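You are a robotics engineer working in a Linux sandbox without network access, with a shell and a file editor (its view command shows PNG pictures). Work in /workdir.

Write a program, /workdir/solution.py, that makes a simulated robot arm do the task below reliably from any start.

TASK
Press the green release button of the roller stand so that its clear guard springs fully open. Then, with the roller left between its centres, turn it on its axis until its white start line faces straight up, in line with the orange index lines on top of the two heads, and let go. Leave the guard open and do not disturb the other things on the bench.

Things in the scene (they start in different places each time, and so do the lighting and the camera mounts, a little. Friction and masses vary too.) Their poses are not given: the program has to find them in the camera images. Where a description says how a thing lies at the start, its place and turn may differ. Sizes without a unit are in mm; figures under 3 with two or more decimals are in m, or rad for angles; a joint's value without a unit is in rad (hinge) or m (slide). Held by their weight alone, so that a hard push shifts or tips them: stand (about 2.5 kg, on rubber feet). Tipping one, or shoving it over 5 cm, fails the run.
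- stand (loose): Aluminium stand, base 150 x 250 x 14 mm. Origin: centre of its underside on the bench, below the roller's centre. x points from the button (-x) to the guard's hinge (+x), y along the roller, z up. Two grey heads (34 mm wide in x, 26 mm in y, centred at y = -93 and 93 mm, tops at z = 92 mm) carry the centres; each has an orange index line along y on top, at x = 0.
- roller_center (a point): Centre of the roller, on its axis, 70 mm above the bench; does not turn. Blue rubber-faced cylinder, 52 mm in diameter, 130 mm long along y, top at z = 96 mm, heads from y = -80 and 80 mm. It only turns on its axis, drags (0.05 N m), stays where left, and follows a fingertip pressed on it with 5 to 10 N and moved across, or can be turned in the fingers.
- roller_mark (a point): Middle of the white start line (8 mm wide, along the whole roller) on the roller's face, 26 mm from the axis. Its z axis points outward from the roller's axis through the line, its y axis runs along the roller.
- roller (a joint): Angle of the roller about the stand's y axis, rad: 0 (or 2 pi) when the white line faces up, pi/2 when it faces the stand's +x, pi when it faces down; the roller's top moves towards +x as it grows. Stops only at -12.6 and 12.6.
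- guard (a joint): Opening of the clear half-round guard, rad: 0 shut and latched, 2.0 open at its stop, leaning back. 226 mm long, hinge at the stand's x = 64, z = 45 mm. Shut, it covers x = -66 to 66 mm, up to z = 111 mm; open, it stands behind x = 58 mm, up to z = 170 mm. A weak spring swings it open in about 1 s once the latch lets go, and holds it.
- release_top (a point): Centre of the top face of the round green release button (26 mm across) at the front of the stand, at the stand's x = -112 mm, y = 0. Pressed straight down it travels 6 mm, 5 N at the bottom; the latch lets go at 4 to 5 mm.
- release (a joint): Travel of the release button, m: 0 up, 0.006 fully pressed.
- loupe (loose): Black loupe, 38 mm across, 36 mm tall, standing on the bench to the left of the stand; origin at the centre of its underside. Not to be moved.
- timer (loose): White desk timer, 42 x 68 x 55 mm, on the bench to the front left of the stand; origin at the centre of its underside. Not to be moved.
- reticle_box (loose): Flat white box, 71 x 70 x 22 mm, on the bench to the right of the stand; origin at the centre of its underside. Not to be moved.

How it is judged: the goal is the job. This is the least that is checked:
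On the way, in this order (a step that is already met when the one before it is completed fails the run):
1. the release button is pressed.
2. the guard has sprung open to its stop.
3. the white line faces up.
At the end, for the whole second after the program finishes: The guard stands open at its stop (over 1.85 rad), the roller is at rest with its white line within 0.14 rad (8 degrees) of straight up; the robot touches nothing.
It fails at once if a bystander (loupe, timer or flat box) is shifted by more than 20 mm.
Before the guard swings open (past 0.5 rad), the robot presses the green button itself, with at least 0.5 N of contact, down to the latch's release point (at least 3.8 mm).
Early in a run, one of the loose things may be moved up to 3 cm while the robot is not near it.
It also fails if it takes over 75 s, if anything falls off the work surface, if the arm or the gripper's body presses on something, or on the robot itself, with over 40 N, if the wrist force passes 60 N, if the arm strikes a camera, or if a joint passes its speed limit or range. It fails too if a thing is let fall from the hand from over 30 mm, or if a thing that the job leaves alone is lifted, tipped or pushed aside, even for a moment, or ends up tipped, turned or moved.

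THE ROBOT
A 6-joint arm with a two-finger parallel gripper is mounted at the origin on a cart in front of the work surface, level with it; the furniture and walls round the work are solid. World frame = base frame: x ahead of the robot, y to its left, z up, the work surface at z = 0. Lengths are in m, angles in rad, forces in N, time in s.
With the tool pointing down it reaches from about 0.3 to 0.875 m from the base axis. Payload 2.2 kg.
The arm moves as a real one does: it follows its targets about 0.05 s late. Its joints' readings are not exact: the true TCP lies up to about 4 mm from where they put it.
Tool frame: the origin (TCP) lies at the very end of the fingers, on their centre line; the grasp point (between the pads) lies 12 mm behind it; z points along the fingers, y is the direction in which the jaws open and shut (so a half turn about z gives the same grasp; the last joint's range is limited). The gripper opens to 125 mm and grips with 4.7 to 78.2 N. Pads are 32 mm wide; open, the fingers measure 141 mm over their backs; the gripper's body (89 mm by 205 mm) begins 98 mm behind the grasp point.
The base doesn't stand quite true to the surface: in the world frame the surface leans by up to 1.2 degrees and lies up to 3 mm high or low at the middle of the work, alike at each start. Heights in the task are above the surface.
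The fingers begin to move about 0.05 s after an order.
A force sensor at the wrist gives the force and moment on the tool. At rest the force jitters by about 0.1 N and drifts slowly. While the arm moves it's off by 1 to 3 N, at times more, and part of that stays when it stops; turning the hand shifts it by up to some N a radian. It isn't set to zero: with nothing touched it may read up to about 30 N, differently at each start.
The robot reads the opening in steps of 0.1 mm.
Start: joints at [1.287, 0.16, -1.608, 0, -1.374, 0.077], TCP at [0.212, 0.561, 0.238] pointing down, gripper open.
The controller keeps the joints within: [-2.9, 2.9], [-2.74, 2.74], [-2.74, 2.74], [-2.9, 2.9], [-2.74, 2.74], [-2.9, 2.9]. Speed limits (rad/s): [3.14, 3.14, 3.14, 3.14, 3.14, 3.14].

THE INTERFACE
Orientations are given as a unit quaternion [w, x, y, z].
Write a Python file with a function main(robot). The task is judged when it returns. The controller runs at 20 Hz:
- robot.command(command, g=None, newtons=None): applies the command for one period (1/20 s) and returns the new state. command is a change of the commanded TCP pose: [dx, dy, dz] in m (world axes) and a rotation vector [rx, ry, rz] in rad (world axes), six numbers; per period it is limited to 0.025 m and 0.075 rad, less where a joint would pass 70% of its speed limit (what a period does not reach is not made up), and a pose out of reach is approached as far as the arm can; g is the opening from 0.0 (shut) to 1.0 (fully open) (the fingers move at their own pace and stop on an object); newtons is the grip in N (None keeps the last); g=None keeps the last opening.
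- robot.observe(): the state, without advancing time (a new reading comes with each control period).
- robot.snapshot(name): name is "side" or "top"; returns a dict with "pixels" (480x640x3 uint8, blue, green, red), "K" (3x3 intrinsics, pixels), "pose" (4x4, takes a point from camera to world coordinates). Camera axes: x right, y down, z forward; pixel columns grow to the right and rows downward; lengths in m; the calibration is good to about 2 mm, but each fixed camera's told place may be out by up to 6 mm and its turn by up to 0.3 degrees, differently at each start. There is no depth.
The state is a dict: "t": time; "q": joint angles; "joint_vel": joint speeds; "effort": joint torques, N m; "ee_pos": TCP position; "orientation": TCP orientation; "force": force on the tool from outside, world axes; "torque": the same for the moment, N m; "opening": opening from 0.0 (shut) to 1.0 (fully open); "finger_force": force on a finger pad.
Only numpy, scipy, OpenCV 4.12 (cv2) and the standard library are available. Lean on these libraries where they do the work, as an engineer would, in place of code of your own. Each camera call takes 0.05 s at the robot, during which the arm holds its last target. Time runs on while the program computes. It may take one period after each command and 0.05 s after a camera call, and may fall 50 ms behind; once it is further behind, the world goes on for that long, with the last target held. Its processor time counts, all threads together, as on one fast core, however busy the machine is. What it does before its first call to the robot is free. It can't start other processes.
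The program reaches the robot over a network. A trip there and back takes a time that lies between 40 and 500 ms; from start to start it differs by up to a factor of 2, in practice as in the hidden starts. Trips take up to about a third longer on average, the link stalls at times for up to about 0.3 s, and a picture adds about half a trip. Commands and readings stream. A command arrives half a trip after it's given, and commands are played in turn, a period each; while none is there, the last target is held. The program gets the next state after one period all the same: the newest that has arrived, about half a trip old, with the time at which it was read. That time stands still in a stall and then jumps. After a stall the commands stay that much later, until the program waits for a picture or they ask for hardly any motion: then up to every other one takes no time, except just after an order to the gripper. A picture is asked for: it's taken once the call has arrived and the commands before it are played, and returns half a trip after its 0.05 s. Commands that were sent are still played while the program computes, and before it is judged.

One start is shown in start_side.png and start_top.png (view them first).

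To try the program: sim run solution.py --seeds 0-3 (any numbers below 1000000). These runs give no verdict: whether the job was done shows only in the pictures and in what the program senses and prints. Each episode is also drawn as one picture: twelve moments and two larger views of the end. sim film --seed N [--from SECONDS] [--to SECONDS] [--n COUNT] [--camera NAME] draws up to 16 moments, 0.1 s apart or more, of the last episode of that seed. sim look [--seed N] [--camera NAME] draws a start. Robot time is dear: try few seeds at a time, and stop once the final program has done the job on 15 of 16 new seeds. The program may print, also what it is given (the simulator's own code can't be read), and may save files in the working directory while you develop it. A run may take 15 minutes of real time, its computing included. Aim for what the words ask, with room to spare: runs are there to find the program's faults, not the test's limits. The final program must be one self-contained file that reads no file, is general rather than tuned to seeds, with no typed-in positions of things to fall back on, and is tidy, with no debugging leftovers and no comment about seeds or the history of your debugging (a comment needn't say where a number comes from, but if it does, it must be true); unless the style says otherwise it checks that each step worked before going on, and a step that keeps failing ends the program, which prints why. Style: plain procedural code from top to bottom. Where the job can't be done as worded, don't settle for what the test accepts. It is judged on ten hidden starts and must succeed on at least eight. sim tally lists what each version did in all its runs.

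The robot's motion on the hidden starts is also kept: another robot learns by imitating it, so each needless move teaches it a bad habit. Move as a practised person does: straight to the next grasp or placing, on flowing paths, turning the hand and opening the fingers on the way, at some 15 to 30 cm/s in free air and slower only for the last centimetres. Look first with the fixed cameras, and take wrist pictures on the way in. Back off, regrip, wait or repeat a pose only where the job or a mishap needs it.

View /workdir/start_side.png

View /workdir/start_top.png

```bash
cd /workdir; ls -la; sim --help; sim run --help; sim look --help; sim film --help; nproc
```

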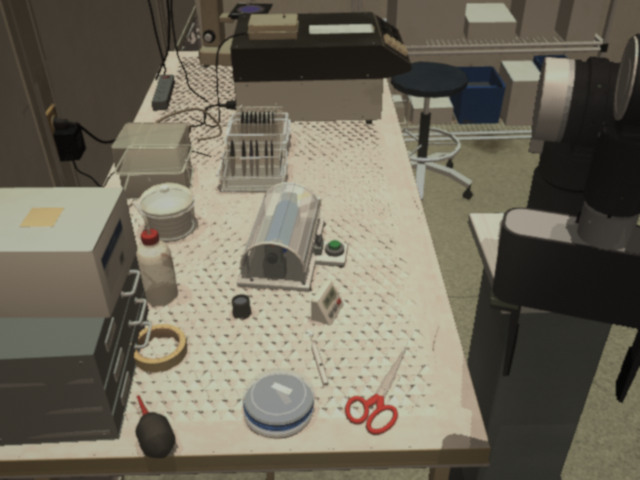

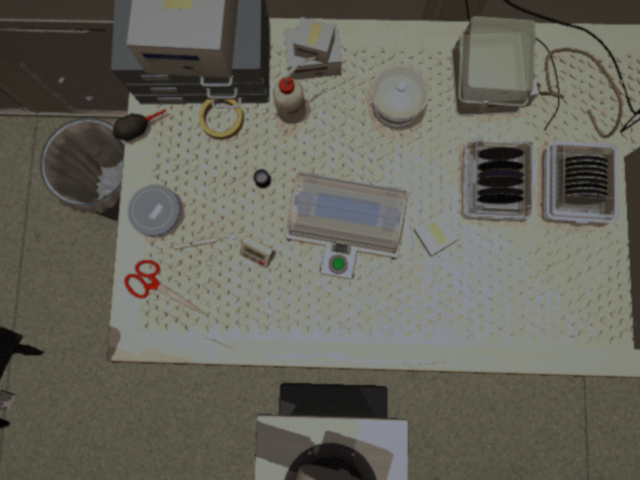

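```text
total 768
drwxr-xr-x  3 agent agent   4096 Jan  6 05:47 .
drwxr-xr-x 23 root  root    4096 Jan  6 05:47 ..
drwxr-xr-x  2 agent agent   4096 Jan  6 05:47 pics
-rw-r--r--  1 agent agent 352549 Jan  1  1970 start_side.png
-rw-r--r--  1 agent agent 414736 Jan  1  1970 start_top.png
usage: sim [-h] {run,look,film,tally} ...

positional arguments:
  {run,look,film,tally}

options:
  -h, --help            show this help message and exit
usage: sim run [-h] [--seeds SEEDS] [--film] program

positional arguments:
  program

options:
  -h, --help     show this help message and exit
  --seeds SEEDS
  --film
usage: sim look [-h] [--seed SEED] [--camera CAMERA]

options:
  -h, --help       show this help message and exit
  --seed SEED
  --camera CAMERA
usage: sim film [-h] [--seed SEED] [--from START] [--to STOP] [--n N]
                [--camera CAMERA]

options:
  -h, --help       show this help message and exit
  --seed SEED
  --from START
  --to STOP
  --n N
  --camera CAMERA
4
```

```bash
cd /workdir; mkdir -p dev; cat > dev/grab.py <<'E'
import pickle, time, os, numpy as np
def main(robot):
    s=robot.observe()
    a=robot.snapshot("top"); s1=robot.observe(); b=robot.snapshot("side"); s2=robot.observe()
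    n=len([f for f in os.listdir('/workdir/dev') if f.startswith('g_')])
    name='/workdir/dev/g_%d.pkl'%int(abs(a['pose'][0,3]*1e7)%100000)
    pickle.dump((s,a,b),open(name,'wb'))
    np.set_printoptions(precision=4,suppress=True)
    print(name,s,s1['t'],s2['t']); print(a['K'],a['pose'],b['K'],b['pose'])
E
sim run dev/grab.py --seeds 0-5; ls pics dev
```

```text
seed 0: ran (1.59 s)
  peaks (forces smoothed over 0.04 s; joint_speed as a share of its limit): {'wrist_N': 0.11, 'joint_speed': 0.0}
  printed:
    /workdir/dev/g_45408.pkl {'t': 0.0, 'q': array([ 1.2867,  0.1601, -1.6182,  0.0024, -1.3739,  0.0767]), 'joint_vel': array([ 0.0008,  0.0002, -0.0017, -0.0004, -0.0007, -0.0003]), 'effort': array([  0.004 , -43.2996,  30.4072,  -1.7956,  -0.0602,   0.0023]), 'ee_pos': array([0.2094, 0.5566, 0.2328]), 'orientation': array([ 0.0024,  0.8226,  0.5686, -0.0048]), 'force': array([  5.9134,  11.5282, -19.3201]), 'torque': array([ 0.2844, -0.3561, -0.1247]), 'finger_force': 0.0, 'opening': 0.9994721689059501} 0.125 0.2583
    [[639.6195   0.     324.1913]
     [  0.     639.6195 234.2014]
     [  0.       0.       1.    ]] [[ 0.0026 -0.9864  0.1641  0.3245]
     [-0.9998 -0.0059 -0.0196  0.0568]
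     [ 0.0203 -0.164  -0.9863  1.3731]
     [ 0.      0.      0.      1.    ]] [[646.4891   0.     313.9542]
     [  0.     646.4891 237.9946]
     [  0.       0.       1.    ]] [[-0.9999  0.0002  0.0171  0.4979]
     [-0.0141  0.5595 -0.8287  1.1041]
     [-0.0098 -0.8288 -0.5594  0.8206]
     [ 0.      0.      0.      1.    ]]
seed 1: ran (1.61 s)
  peaks (forces smoothed over 0.04 s; joint_speed as a share of its limit): {'wrist_N': 0.11, 'joint_speed': 0.0}
  printed:
    /workdir/dev/g_43142.pkl {'t': 0.0, 'q': array([ 1.2867,  0.1601, -1.6182,  0.0024, -1.3739,  0.0767]), 'joint_vel': array([ 0.0001,  0.0007, -0.0016, -0.    ,  0.0013,  0.0007]), 'effort': array([  0.0056, -43.3093,  30.4108,  -1.7945,  -0.052 ,   0.0062]), 'ee_pos': array([0.2094, 0.5566, 0.2328]), 'orientation': array([ 0.0024,  0.8226,  0.5686, -0.0048]), 'force': array([  1.7616, -10.8743,  -4.9788]), 'torque': array([-0.1158,  0.0455, -0.13  ]), 'finger_force': 0.0, 'opening': 0.9994721689059501} 0.125 0.275
    [[639.6195   0.     324.1913]
     [  0.     639.6195 234.2014]
     [  0.       0.       1.    ]] [[-0.0191 -0.99    0.1398  0.3243]
     [-0.9996  0.0158 -0.0245  0.046 ]
     [ 0.0221 -0.1402 -0.9899  1.3688]
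     [ 0.      0.      0.      1.    ]] [[646.4891   0.     313.9542]
     [  0.     646.4891 237.9946]
     [  0.       0.       1.    ]] [[-1.      0.0061  0.0017  0.5155]
     [ 0.0021  0.5717 -0.8204  1.1095]
     [-0.006  -0.8204 -0.5717  0.8437]
     [ 0.      0.      0.      1.    ]]
seed 2: ran (1.52 s)
  peaks (forces smoothed over 0.04 s; joint_speed as a share of its limit): {'wrist_N': 0.11, 'joint_speed': 0.0}
  printed:
    /workdir/dev/g_6048.pkl {'t': 0.0, 'q': array([ 1.2867,  0.1601, -1.6182,  0.0024, -1.3739,  0.0767]), 'joint_vel': array([-0.0001,  0.    ,  0.    ,  0.0004,  0.0008, -0.0011]), 'effort': array([  0.0041, -43.3158,  30.4069,  -1.7957,  -0.0595,  -0.006 ]), 'ee_pos': array([0.2094, 0.5566, 0.2328]), 'orientation': array([ 0.0024,  0.8226,  0.5686, -0.0049]), 'force': array([ -0.4407,  -4.2391, -16.5491]), 'torque': array([ 0.1456,  0.2257, -0.0606]), 'finger_force': 0.0, 'opening': 0.9994721689059501} 0.0917 0.2
    [[639.6195   0.     324.1913]
     [  0.     639.6195 234.2014]
     [  0.       0.       1.    ]] [[-0.0291 -0.9867  0.1598  0.3106]
     [-0.9995  0.027  -0.0151  0.039 ]
     [ 0.0106 -0.1602 -0.987   1.3978]
     [ 0.      0.      0.      1.    ]] [[646.4891   0.     313.9542]
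     [  0.     646.4891 237.9946]
     [  0.       0.       1.    ]] [[-0.9998  0.0108  0.0191  0.5205]
     [-0.0094  0.5751 -0.818   1.1044]
     [-0.0198 -0.818  -0.5749  0.8389]
     [ 0.      0.      0.      1.    ]]
seed 3: ran (1.52 s)
  peaks (forces smoothed over 0.04 s; joint_speed as a share of its limit): {'wrist_N': 0.11, 'joint_speed': 0.0}
  printed:
    /workdir/dev/g_58518.pkl {'t': 0.0, 'q': array([ 1.2867,  0.1601, -1.6182,  0.0024, -1.3739,  0.0767]), 'joint_vel': array([-0.0003,  0.001 , -0.0005,  0.0006, -0.0001, -0.0008]), 'effort': array([ -0.0021, -43.3267,  30.4052,  -1.7874,  -0.056 ,  -0.0017]), 'ee_pos': array([0.2094, 0.5566, 0.2328]), 'orientation': array([ 0.0024,  0.8226,  0.5686, -0.0048]), 'force': array([ 5.4061, -0.0876,  0.3762]), 'torque': array([-0.0041, -0.0701, -0.0335]), 'finger_force': 0.0, 'opening': 0.9994721689059501} 0.1 0.2083
    [[639.6195   0.     324.1913]
     [  0.     639.6195 234.2014]
     [  0.       0.       1.    ]] [[-0.0124 -0.9891  0.147   0.3259]
     [-0.9998  0.0103 -0.0152  0.0385]
     [ 0.0135 -0.1471 -0.989   1.3928]
     [ 0.      0.      0.      1.    ]] [[646.4891   0.     313.9542]
     [  0.     646.4891 237.9946]
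     [  0.       0.       1.    ]] [[-0.9985 -0.047   0.0266  0.4975]
     [-0.0489  0.577  -0.8153  1.1019]
     [ 0.023  -0.8154 -0.5785  0.8357]
     [ 0.      0.      0.      1.    ]]
seed 4: ran (1.58 s)
  peaks (forces smoothed over 0.04 s; joint_speed as a share of its limit): {'wrist_N': 0.11, 'joint_speed': 0.0}
  printed:
    /workdir/dev/g_65021.pkl {'t': 0.0, 'q': array([ 1.2867,  0.1601, -1.6182,  0.0024, -1.3739,  0.0767]), 'joint_vel': array([ 0.0001,  0.0008, -0.001 , -0.0005, -0.0003, -0.    ]), 'effort': array([  0.0028, -43.3215,  30.4052,  -1.7928,  -0.0661,  -0.0047]), 'ee_pos': array([0.2094, 0.5566, 0.2328]), 'orientation': array([ 0.0024,  0.8226,  0.5686, -0.0048]), 'force': array([-13.3799,  -1.0591,  -4.0817]), 'torque': array([ 0.0147,  0.4166, -0.1449]), 'finger_force': 0.0, 'opening': 0.9994721689059501} 0.1167 0.25
    [[639.6195   0.     324.1913]
     [  0.     639.6195 234.2014]
     [  0.       0.       1.    ]] [[-0.0326 -0.9856  0.1658  0.3265]
     [-0.9992  0.0285 -0.0269  0.0442]
     [ 0.0217 -0.1666 -0.9858  1.3655]
     [ 0.      0.      0.      1.    ]] [[646.4891   0.     313.9542]
     [  0.     646.4891 237.9946]
     [  0.       0.       1.    ]] [[-0.9985 -0.0478  0.0269  0.5045]
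     [-0.0491  0.5609 -0.8264  1.1108]
     [ 0.0244 -0.8265 -0.5624  0.8443]
     [ 0.      0.      0.      1.    ]]
seed 5: ran (1.63 s)
  peaks (forces smoothed over 0.04 s; joint_speed as a share of its limit): {'wrist_N': 0.11, 'joint_speed': 0.0}
  printed:
    /workdir/dev/g_9406.pkl {'t': 0.0, 'q': array([ 1.2867,  0.1601, -1.6182,  0.0024, -1.3739,  0.0767]), 'joint_vel': array([ 0.0006,  0.0016, -0.0012, -0.0009,  0.0005, -0.0003]), 'effort': array([  0.0035, -43.3351,  30.3978,  -1.7894,  -0.0681,   0.0028]), 'ee_pos': array([0.2094, 0.5566, 0.2328]), 'orientation': array([ 0.0024,  0.8226,  0.5686, -0.0048]), 'force': array([  2.7056, -13.584 ,  -2.6316]), 'torque': array([-0.8115, -0.2729,  0.5672]), 'finger_force': 0.0, 'opening': 0.9994721689059501} 0.1333 0.2917
    [[639.6195   0.     324.1913]
     [  0.     639.6195 234.2014]
     [  0.       0.       1.    ]] [[-0.0197 -0.985   0.1714  0.3009]
     [-0.9996  0.0161 -0.022   0.0449]
     [ 0.0189 -0.1717 -0.985   1.3955]
     [ 0.      0.      0.      1.    ]] [[646.4891   0.     313.9542]
     [  0.     646.4891 237.9946]
     [  0.       0.       1.    ]] [[-0.9997  0.0228 -0.0021  0.5264]
     [ 0.0149  0.5788 -0.8153  1.0991]
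     [-0.0174 -0.8151 -0.579   0.8298]
     [ 0.      0.      0.      1.    ]]
6 run
dev:
g_43142.pkl
g_45408.pkl
g_58518.pkl
g_6048.pkl
g_65021.pkl
g_9406.pkl
grab.py

pics:
```

```bash
cd /workdir; cat > dev/v.py <<'E'
import pickle,cv2,numpy as np
ids=[45408,43142,6048,58518,65021,9406]
def proj(c,p):
    q=np.linalg.inv(c['pose'])@np.r_[p,1]; u=c['K']@q[:3]; return u[:2]/u[2]
T=[];S=[]
for i in ids:
    s,a,b=pickle.load(open(f'dev/g_{i}.pkl','rb'))
    for c,L in((a,T),(b,S)):
        u,v=proj(c,[.56,0,.04]).astype(int)
        L.append(cv2.resize(c['pixels'][v-80:v+80,u-100:u+100],None,fx=3,fy=3,interpolation=cv2.INTER_CUBIC))
for n,L in(('T',T),('S',S)):
    cv2.imwrite(f'dev/{n}.png',np.vstack([np.hstack(L[:3]),np.hstack(L[3:])]))
E
python3 dev/v.py
```

View /workdir/dev/T.png

View /workdir/dev/S.png

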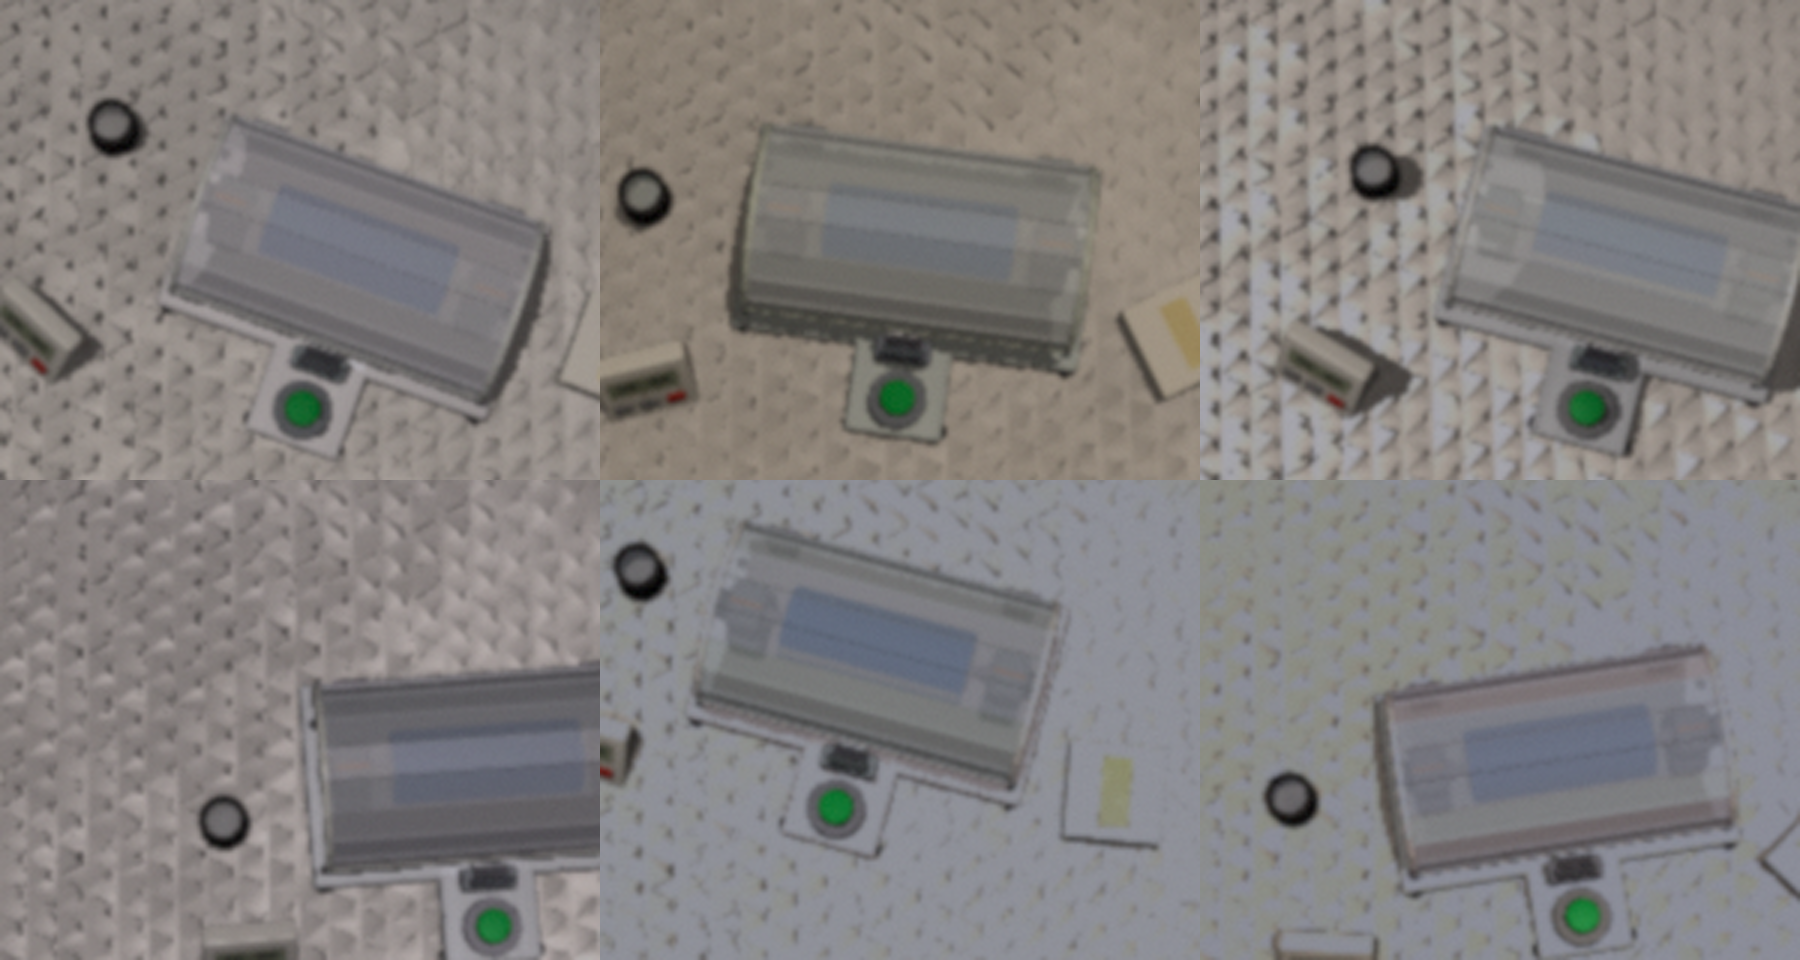

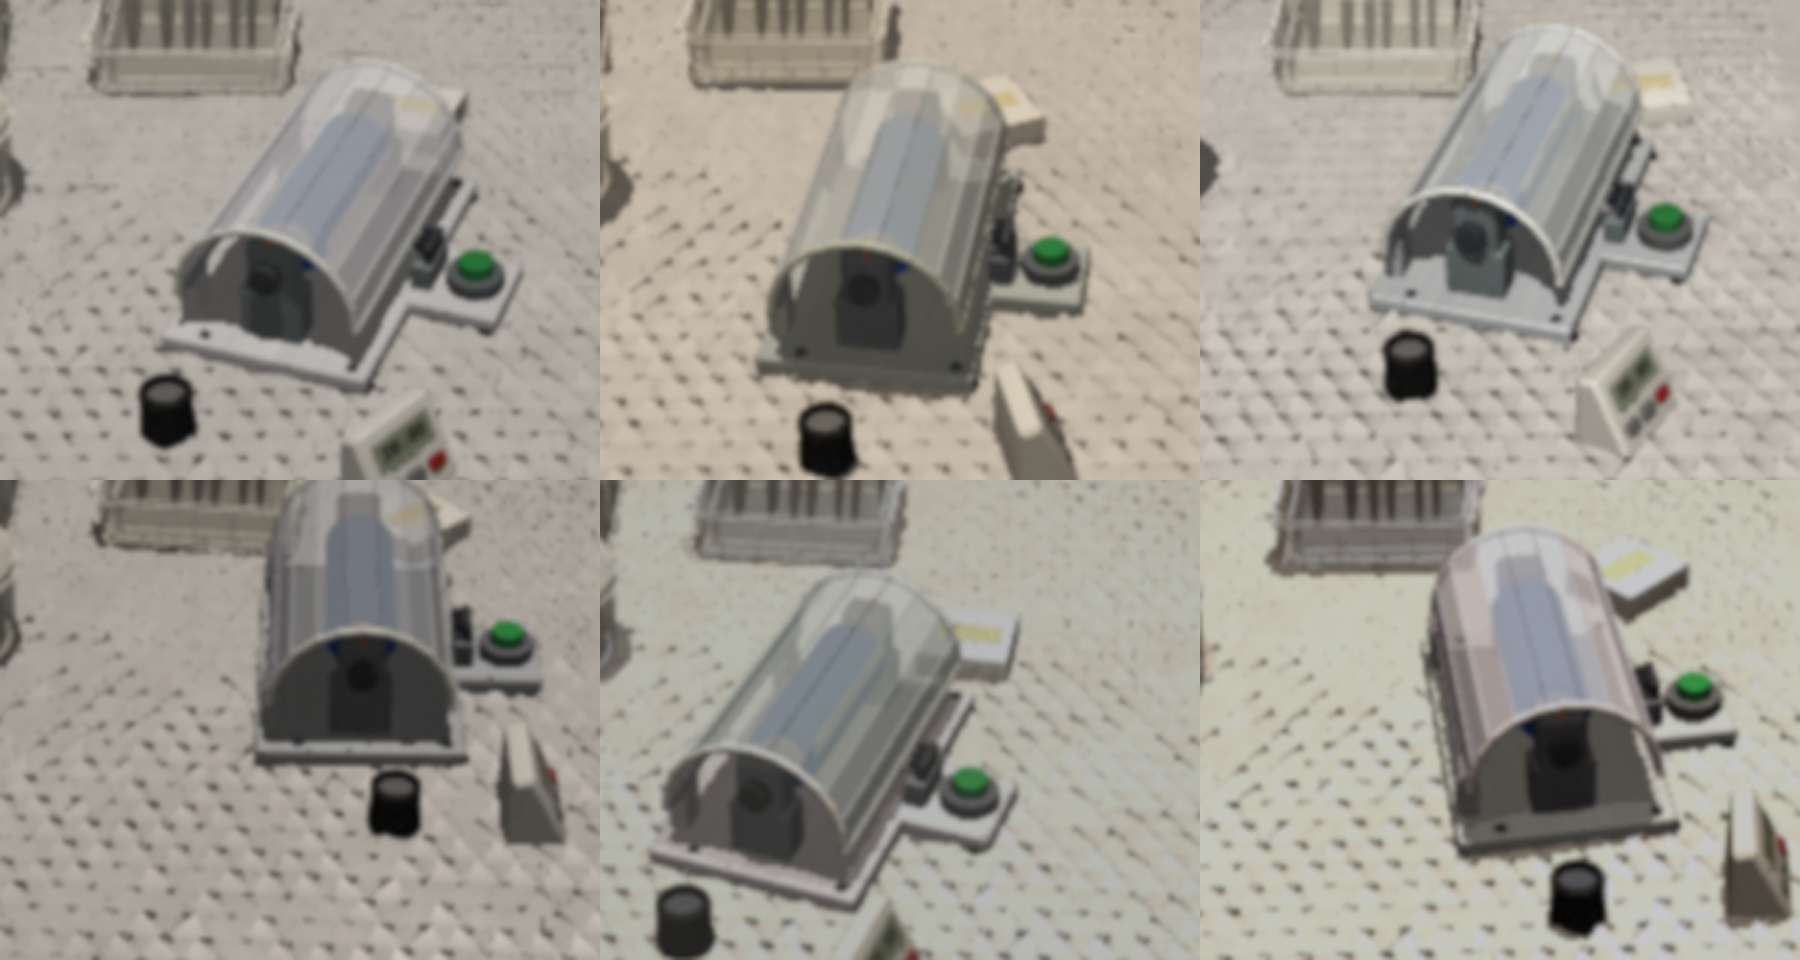

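```bash
cd /workdir; cat > dev/lib.py <<'E'
import numpy as np, cv2
from scipy.spatial.transform import Rotation
def project(shot, pts):
    T=np.linalg.inv(shot['pose']); q=(np.asarray(pts)@T[:3,:3].T+T[:3,3])@shot['K'].T
    return q[...,:2]/q[...,2:]
def ray(shot,uv):
    d=shot['pose'][:3,:3]@np.linalg.solve(shot['K'],np.r_[uv,1]); return shot['pose'][:3,3],d/np.linalg.norm(d)
def onplane(shot,uv,z):
    o,d=ray(shot,uv); return o+d*(z-o[2])/d[2]
def greens(shot):
    im=shot['pixels'].astype(np.float32); b,g,r=cv2.split(im)
    s=(g-np.maximum(b,r))/(g+10)
    n,lab,st,c=cv2.connectedComponentsWithStats((s>0.3).astype(np.uint8))
    return [(c[i],st[i,4]) for i in range(1,n) if st[i,4]>20]
def tri(a,ua,b,ub):
    o1,d1=ray(a,ua);o2,d2=ray(b,ub)
    t=np.linalg.lstsq(np.c_[d1,-d2],o2-o1,rcond=None)[0]
    return o1+t[0]*d1,o2+t[1]*d2
def sample(img,uv):
    uv=uv.astype(np.float32); sh=uv.shape[:-1]; uv=uv.reshape(-1,sh[-1],2)
    return cv2.remap(img,uv,None,cv2.INTER_LINEAR).reshape(sh+img.shape[2:])
def yawscan(top,btn):
    im=top['pixels'].astype(np.float32)+5; blue=np.log(im[...,0]/im[...,2])
    X,Y=np.meshgrid(np.arange(-.036,.0361,.003),np.arange(-.075,.0751,.003)); X=X.ravel();Y=Y.ravel()
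    ins=(abs(X)<.026)&(abs(Y)<.065); w=ins/ins.sum()-(~ins)/(~ins).sum()
    ya=np.radians(np.arange(-180,180,1.))[:,None]
    P=np.stack([btn[0]+np.cos(ya)*(X+.112)-np.sin(ya)*Y,btn[1]+np.sin(ya)*(X+.112)+np.cos(ya)*Y,0*ya+0*X+.072],-1)
    sc=sample(blue,project(top,P))@w
    return ya[sc.argmax(),0],sc
E
cat > dev/t1.py <<'E'
import pickle,sys; sys.path.insert(0,'dev')
from lib import *
np.set_printoptions(precision=4,suppress=True)
for i in [45408,43142,6048,58518,65021,9406]:
    s,a,b=pickle.load(open(f'dev/g_{i}.pkl','rb'))
    ga,gb=greens(a),greens(b); print(ga,gb)
    p,q=tri(a,ga[0][0],b,gb[0][0]); y,sc=yawscan(a,p)
    k=sc.argmax(); print(p,q,np.degrees(y),sc.max(),np.roll(sc,-k)[30:-30].max())
cv2.imwrite('dev/S.png',cv2.resize(b['pixels'][180:440,440:],None,fx=4,fy=4,interpolation=cv2.INTER_CUBIC))
E
python3 dev/t1.py
```

```text
[(array([338.4771, 282.6972]), np.int32(109))] [(array([353.0964, 258.9277]), np.int32(83))]
[ 0.4454 -0.0005  0.023 ] [0.4389 0.0003 0.0224] -19.0 0.10787981861318029 0.04045593620272312
[(array([327.5833, 263.0648]), np.int32(108))] [(array([343.8765, 252.3704]), np.int32(81))]
[0.4513 0.0071 0.0374] [0.4547 0.0067 0.0378] -9.0 0.11131391611890075 0.04686666043253838
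[(array([360.5357, 275.5714]), np.int32(112))] [(array([361.7848, 238.1899]), np.int32(79))]
[ 0.441  -0.0579  0.0198] [ 0.4426 -0.0581  0.02  ] -16.0 0.08871573868786668 0.0359199943475553
[(array([396.0204, 286.1327]), np.int32(98))] [(array([369.6667, 212.7727]), np.int32(66))]
[ 0.4144 -0.1333  0.0369] [ 0.413  -0.1331  0.0368] 3.0000000000000004 0.10125201903782219 0.04022239495062358
[(array([305.0673, 257.5288]), np.int32(104))] [(array([326.971, 276.   ]), np.int32(69))]
[0.5029 0.0497 0.0273] [0.5098 0.049  0.0282] -17.0 0.16573375606734617 0.05798467004569952
[(array([356.9905, 287.6571]), np.int32(105))] [(array([360.2055, 229.1918]), np.int32(73))]
[ 0.4212 -0.0534  0.0316] [ 0.4227 -0.0536  0.0318] 8.0 0.13091702183877985 0.059080690244260436
```

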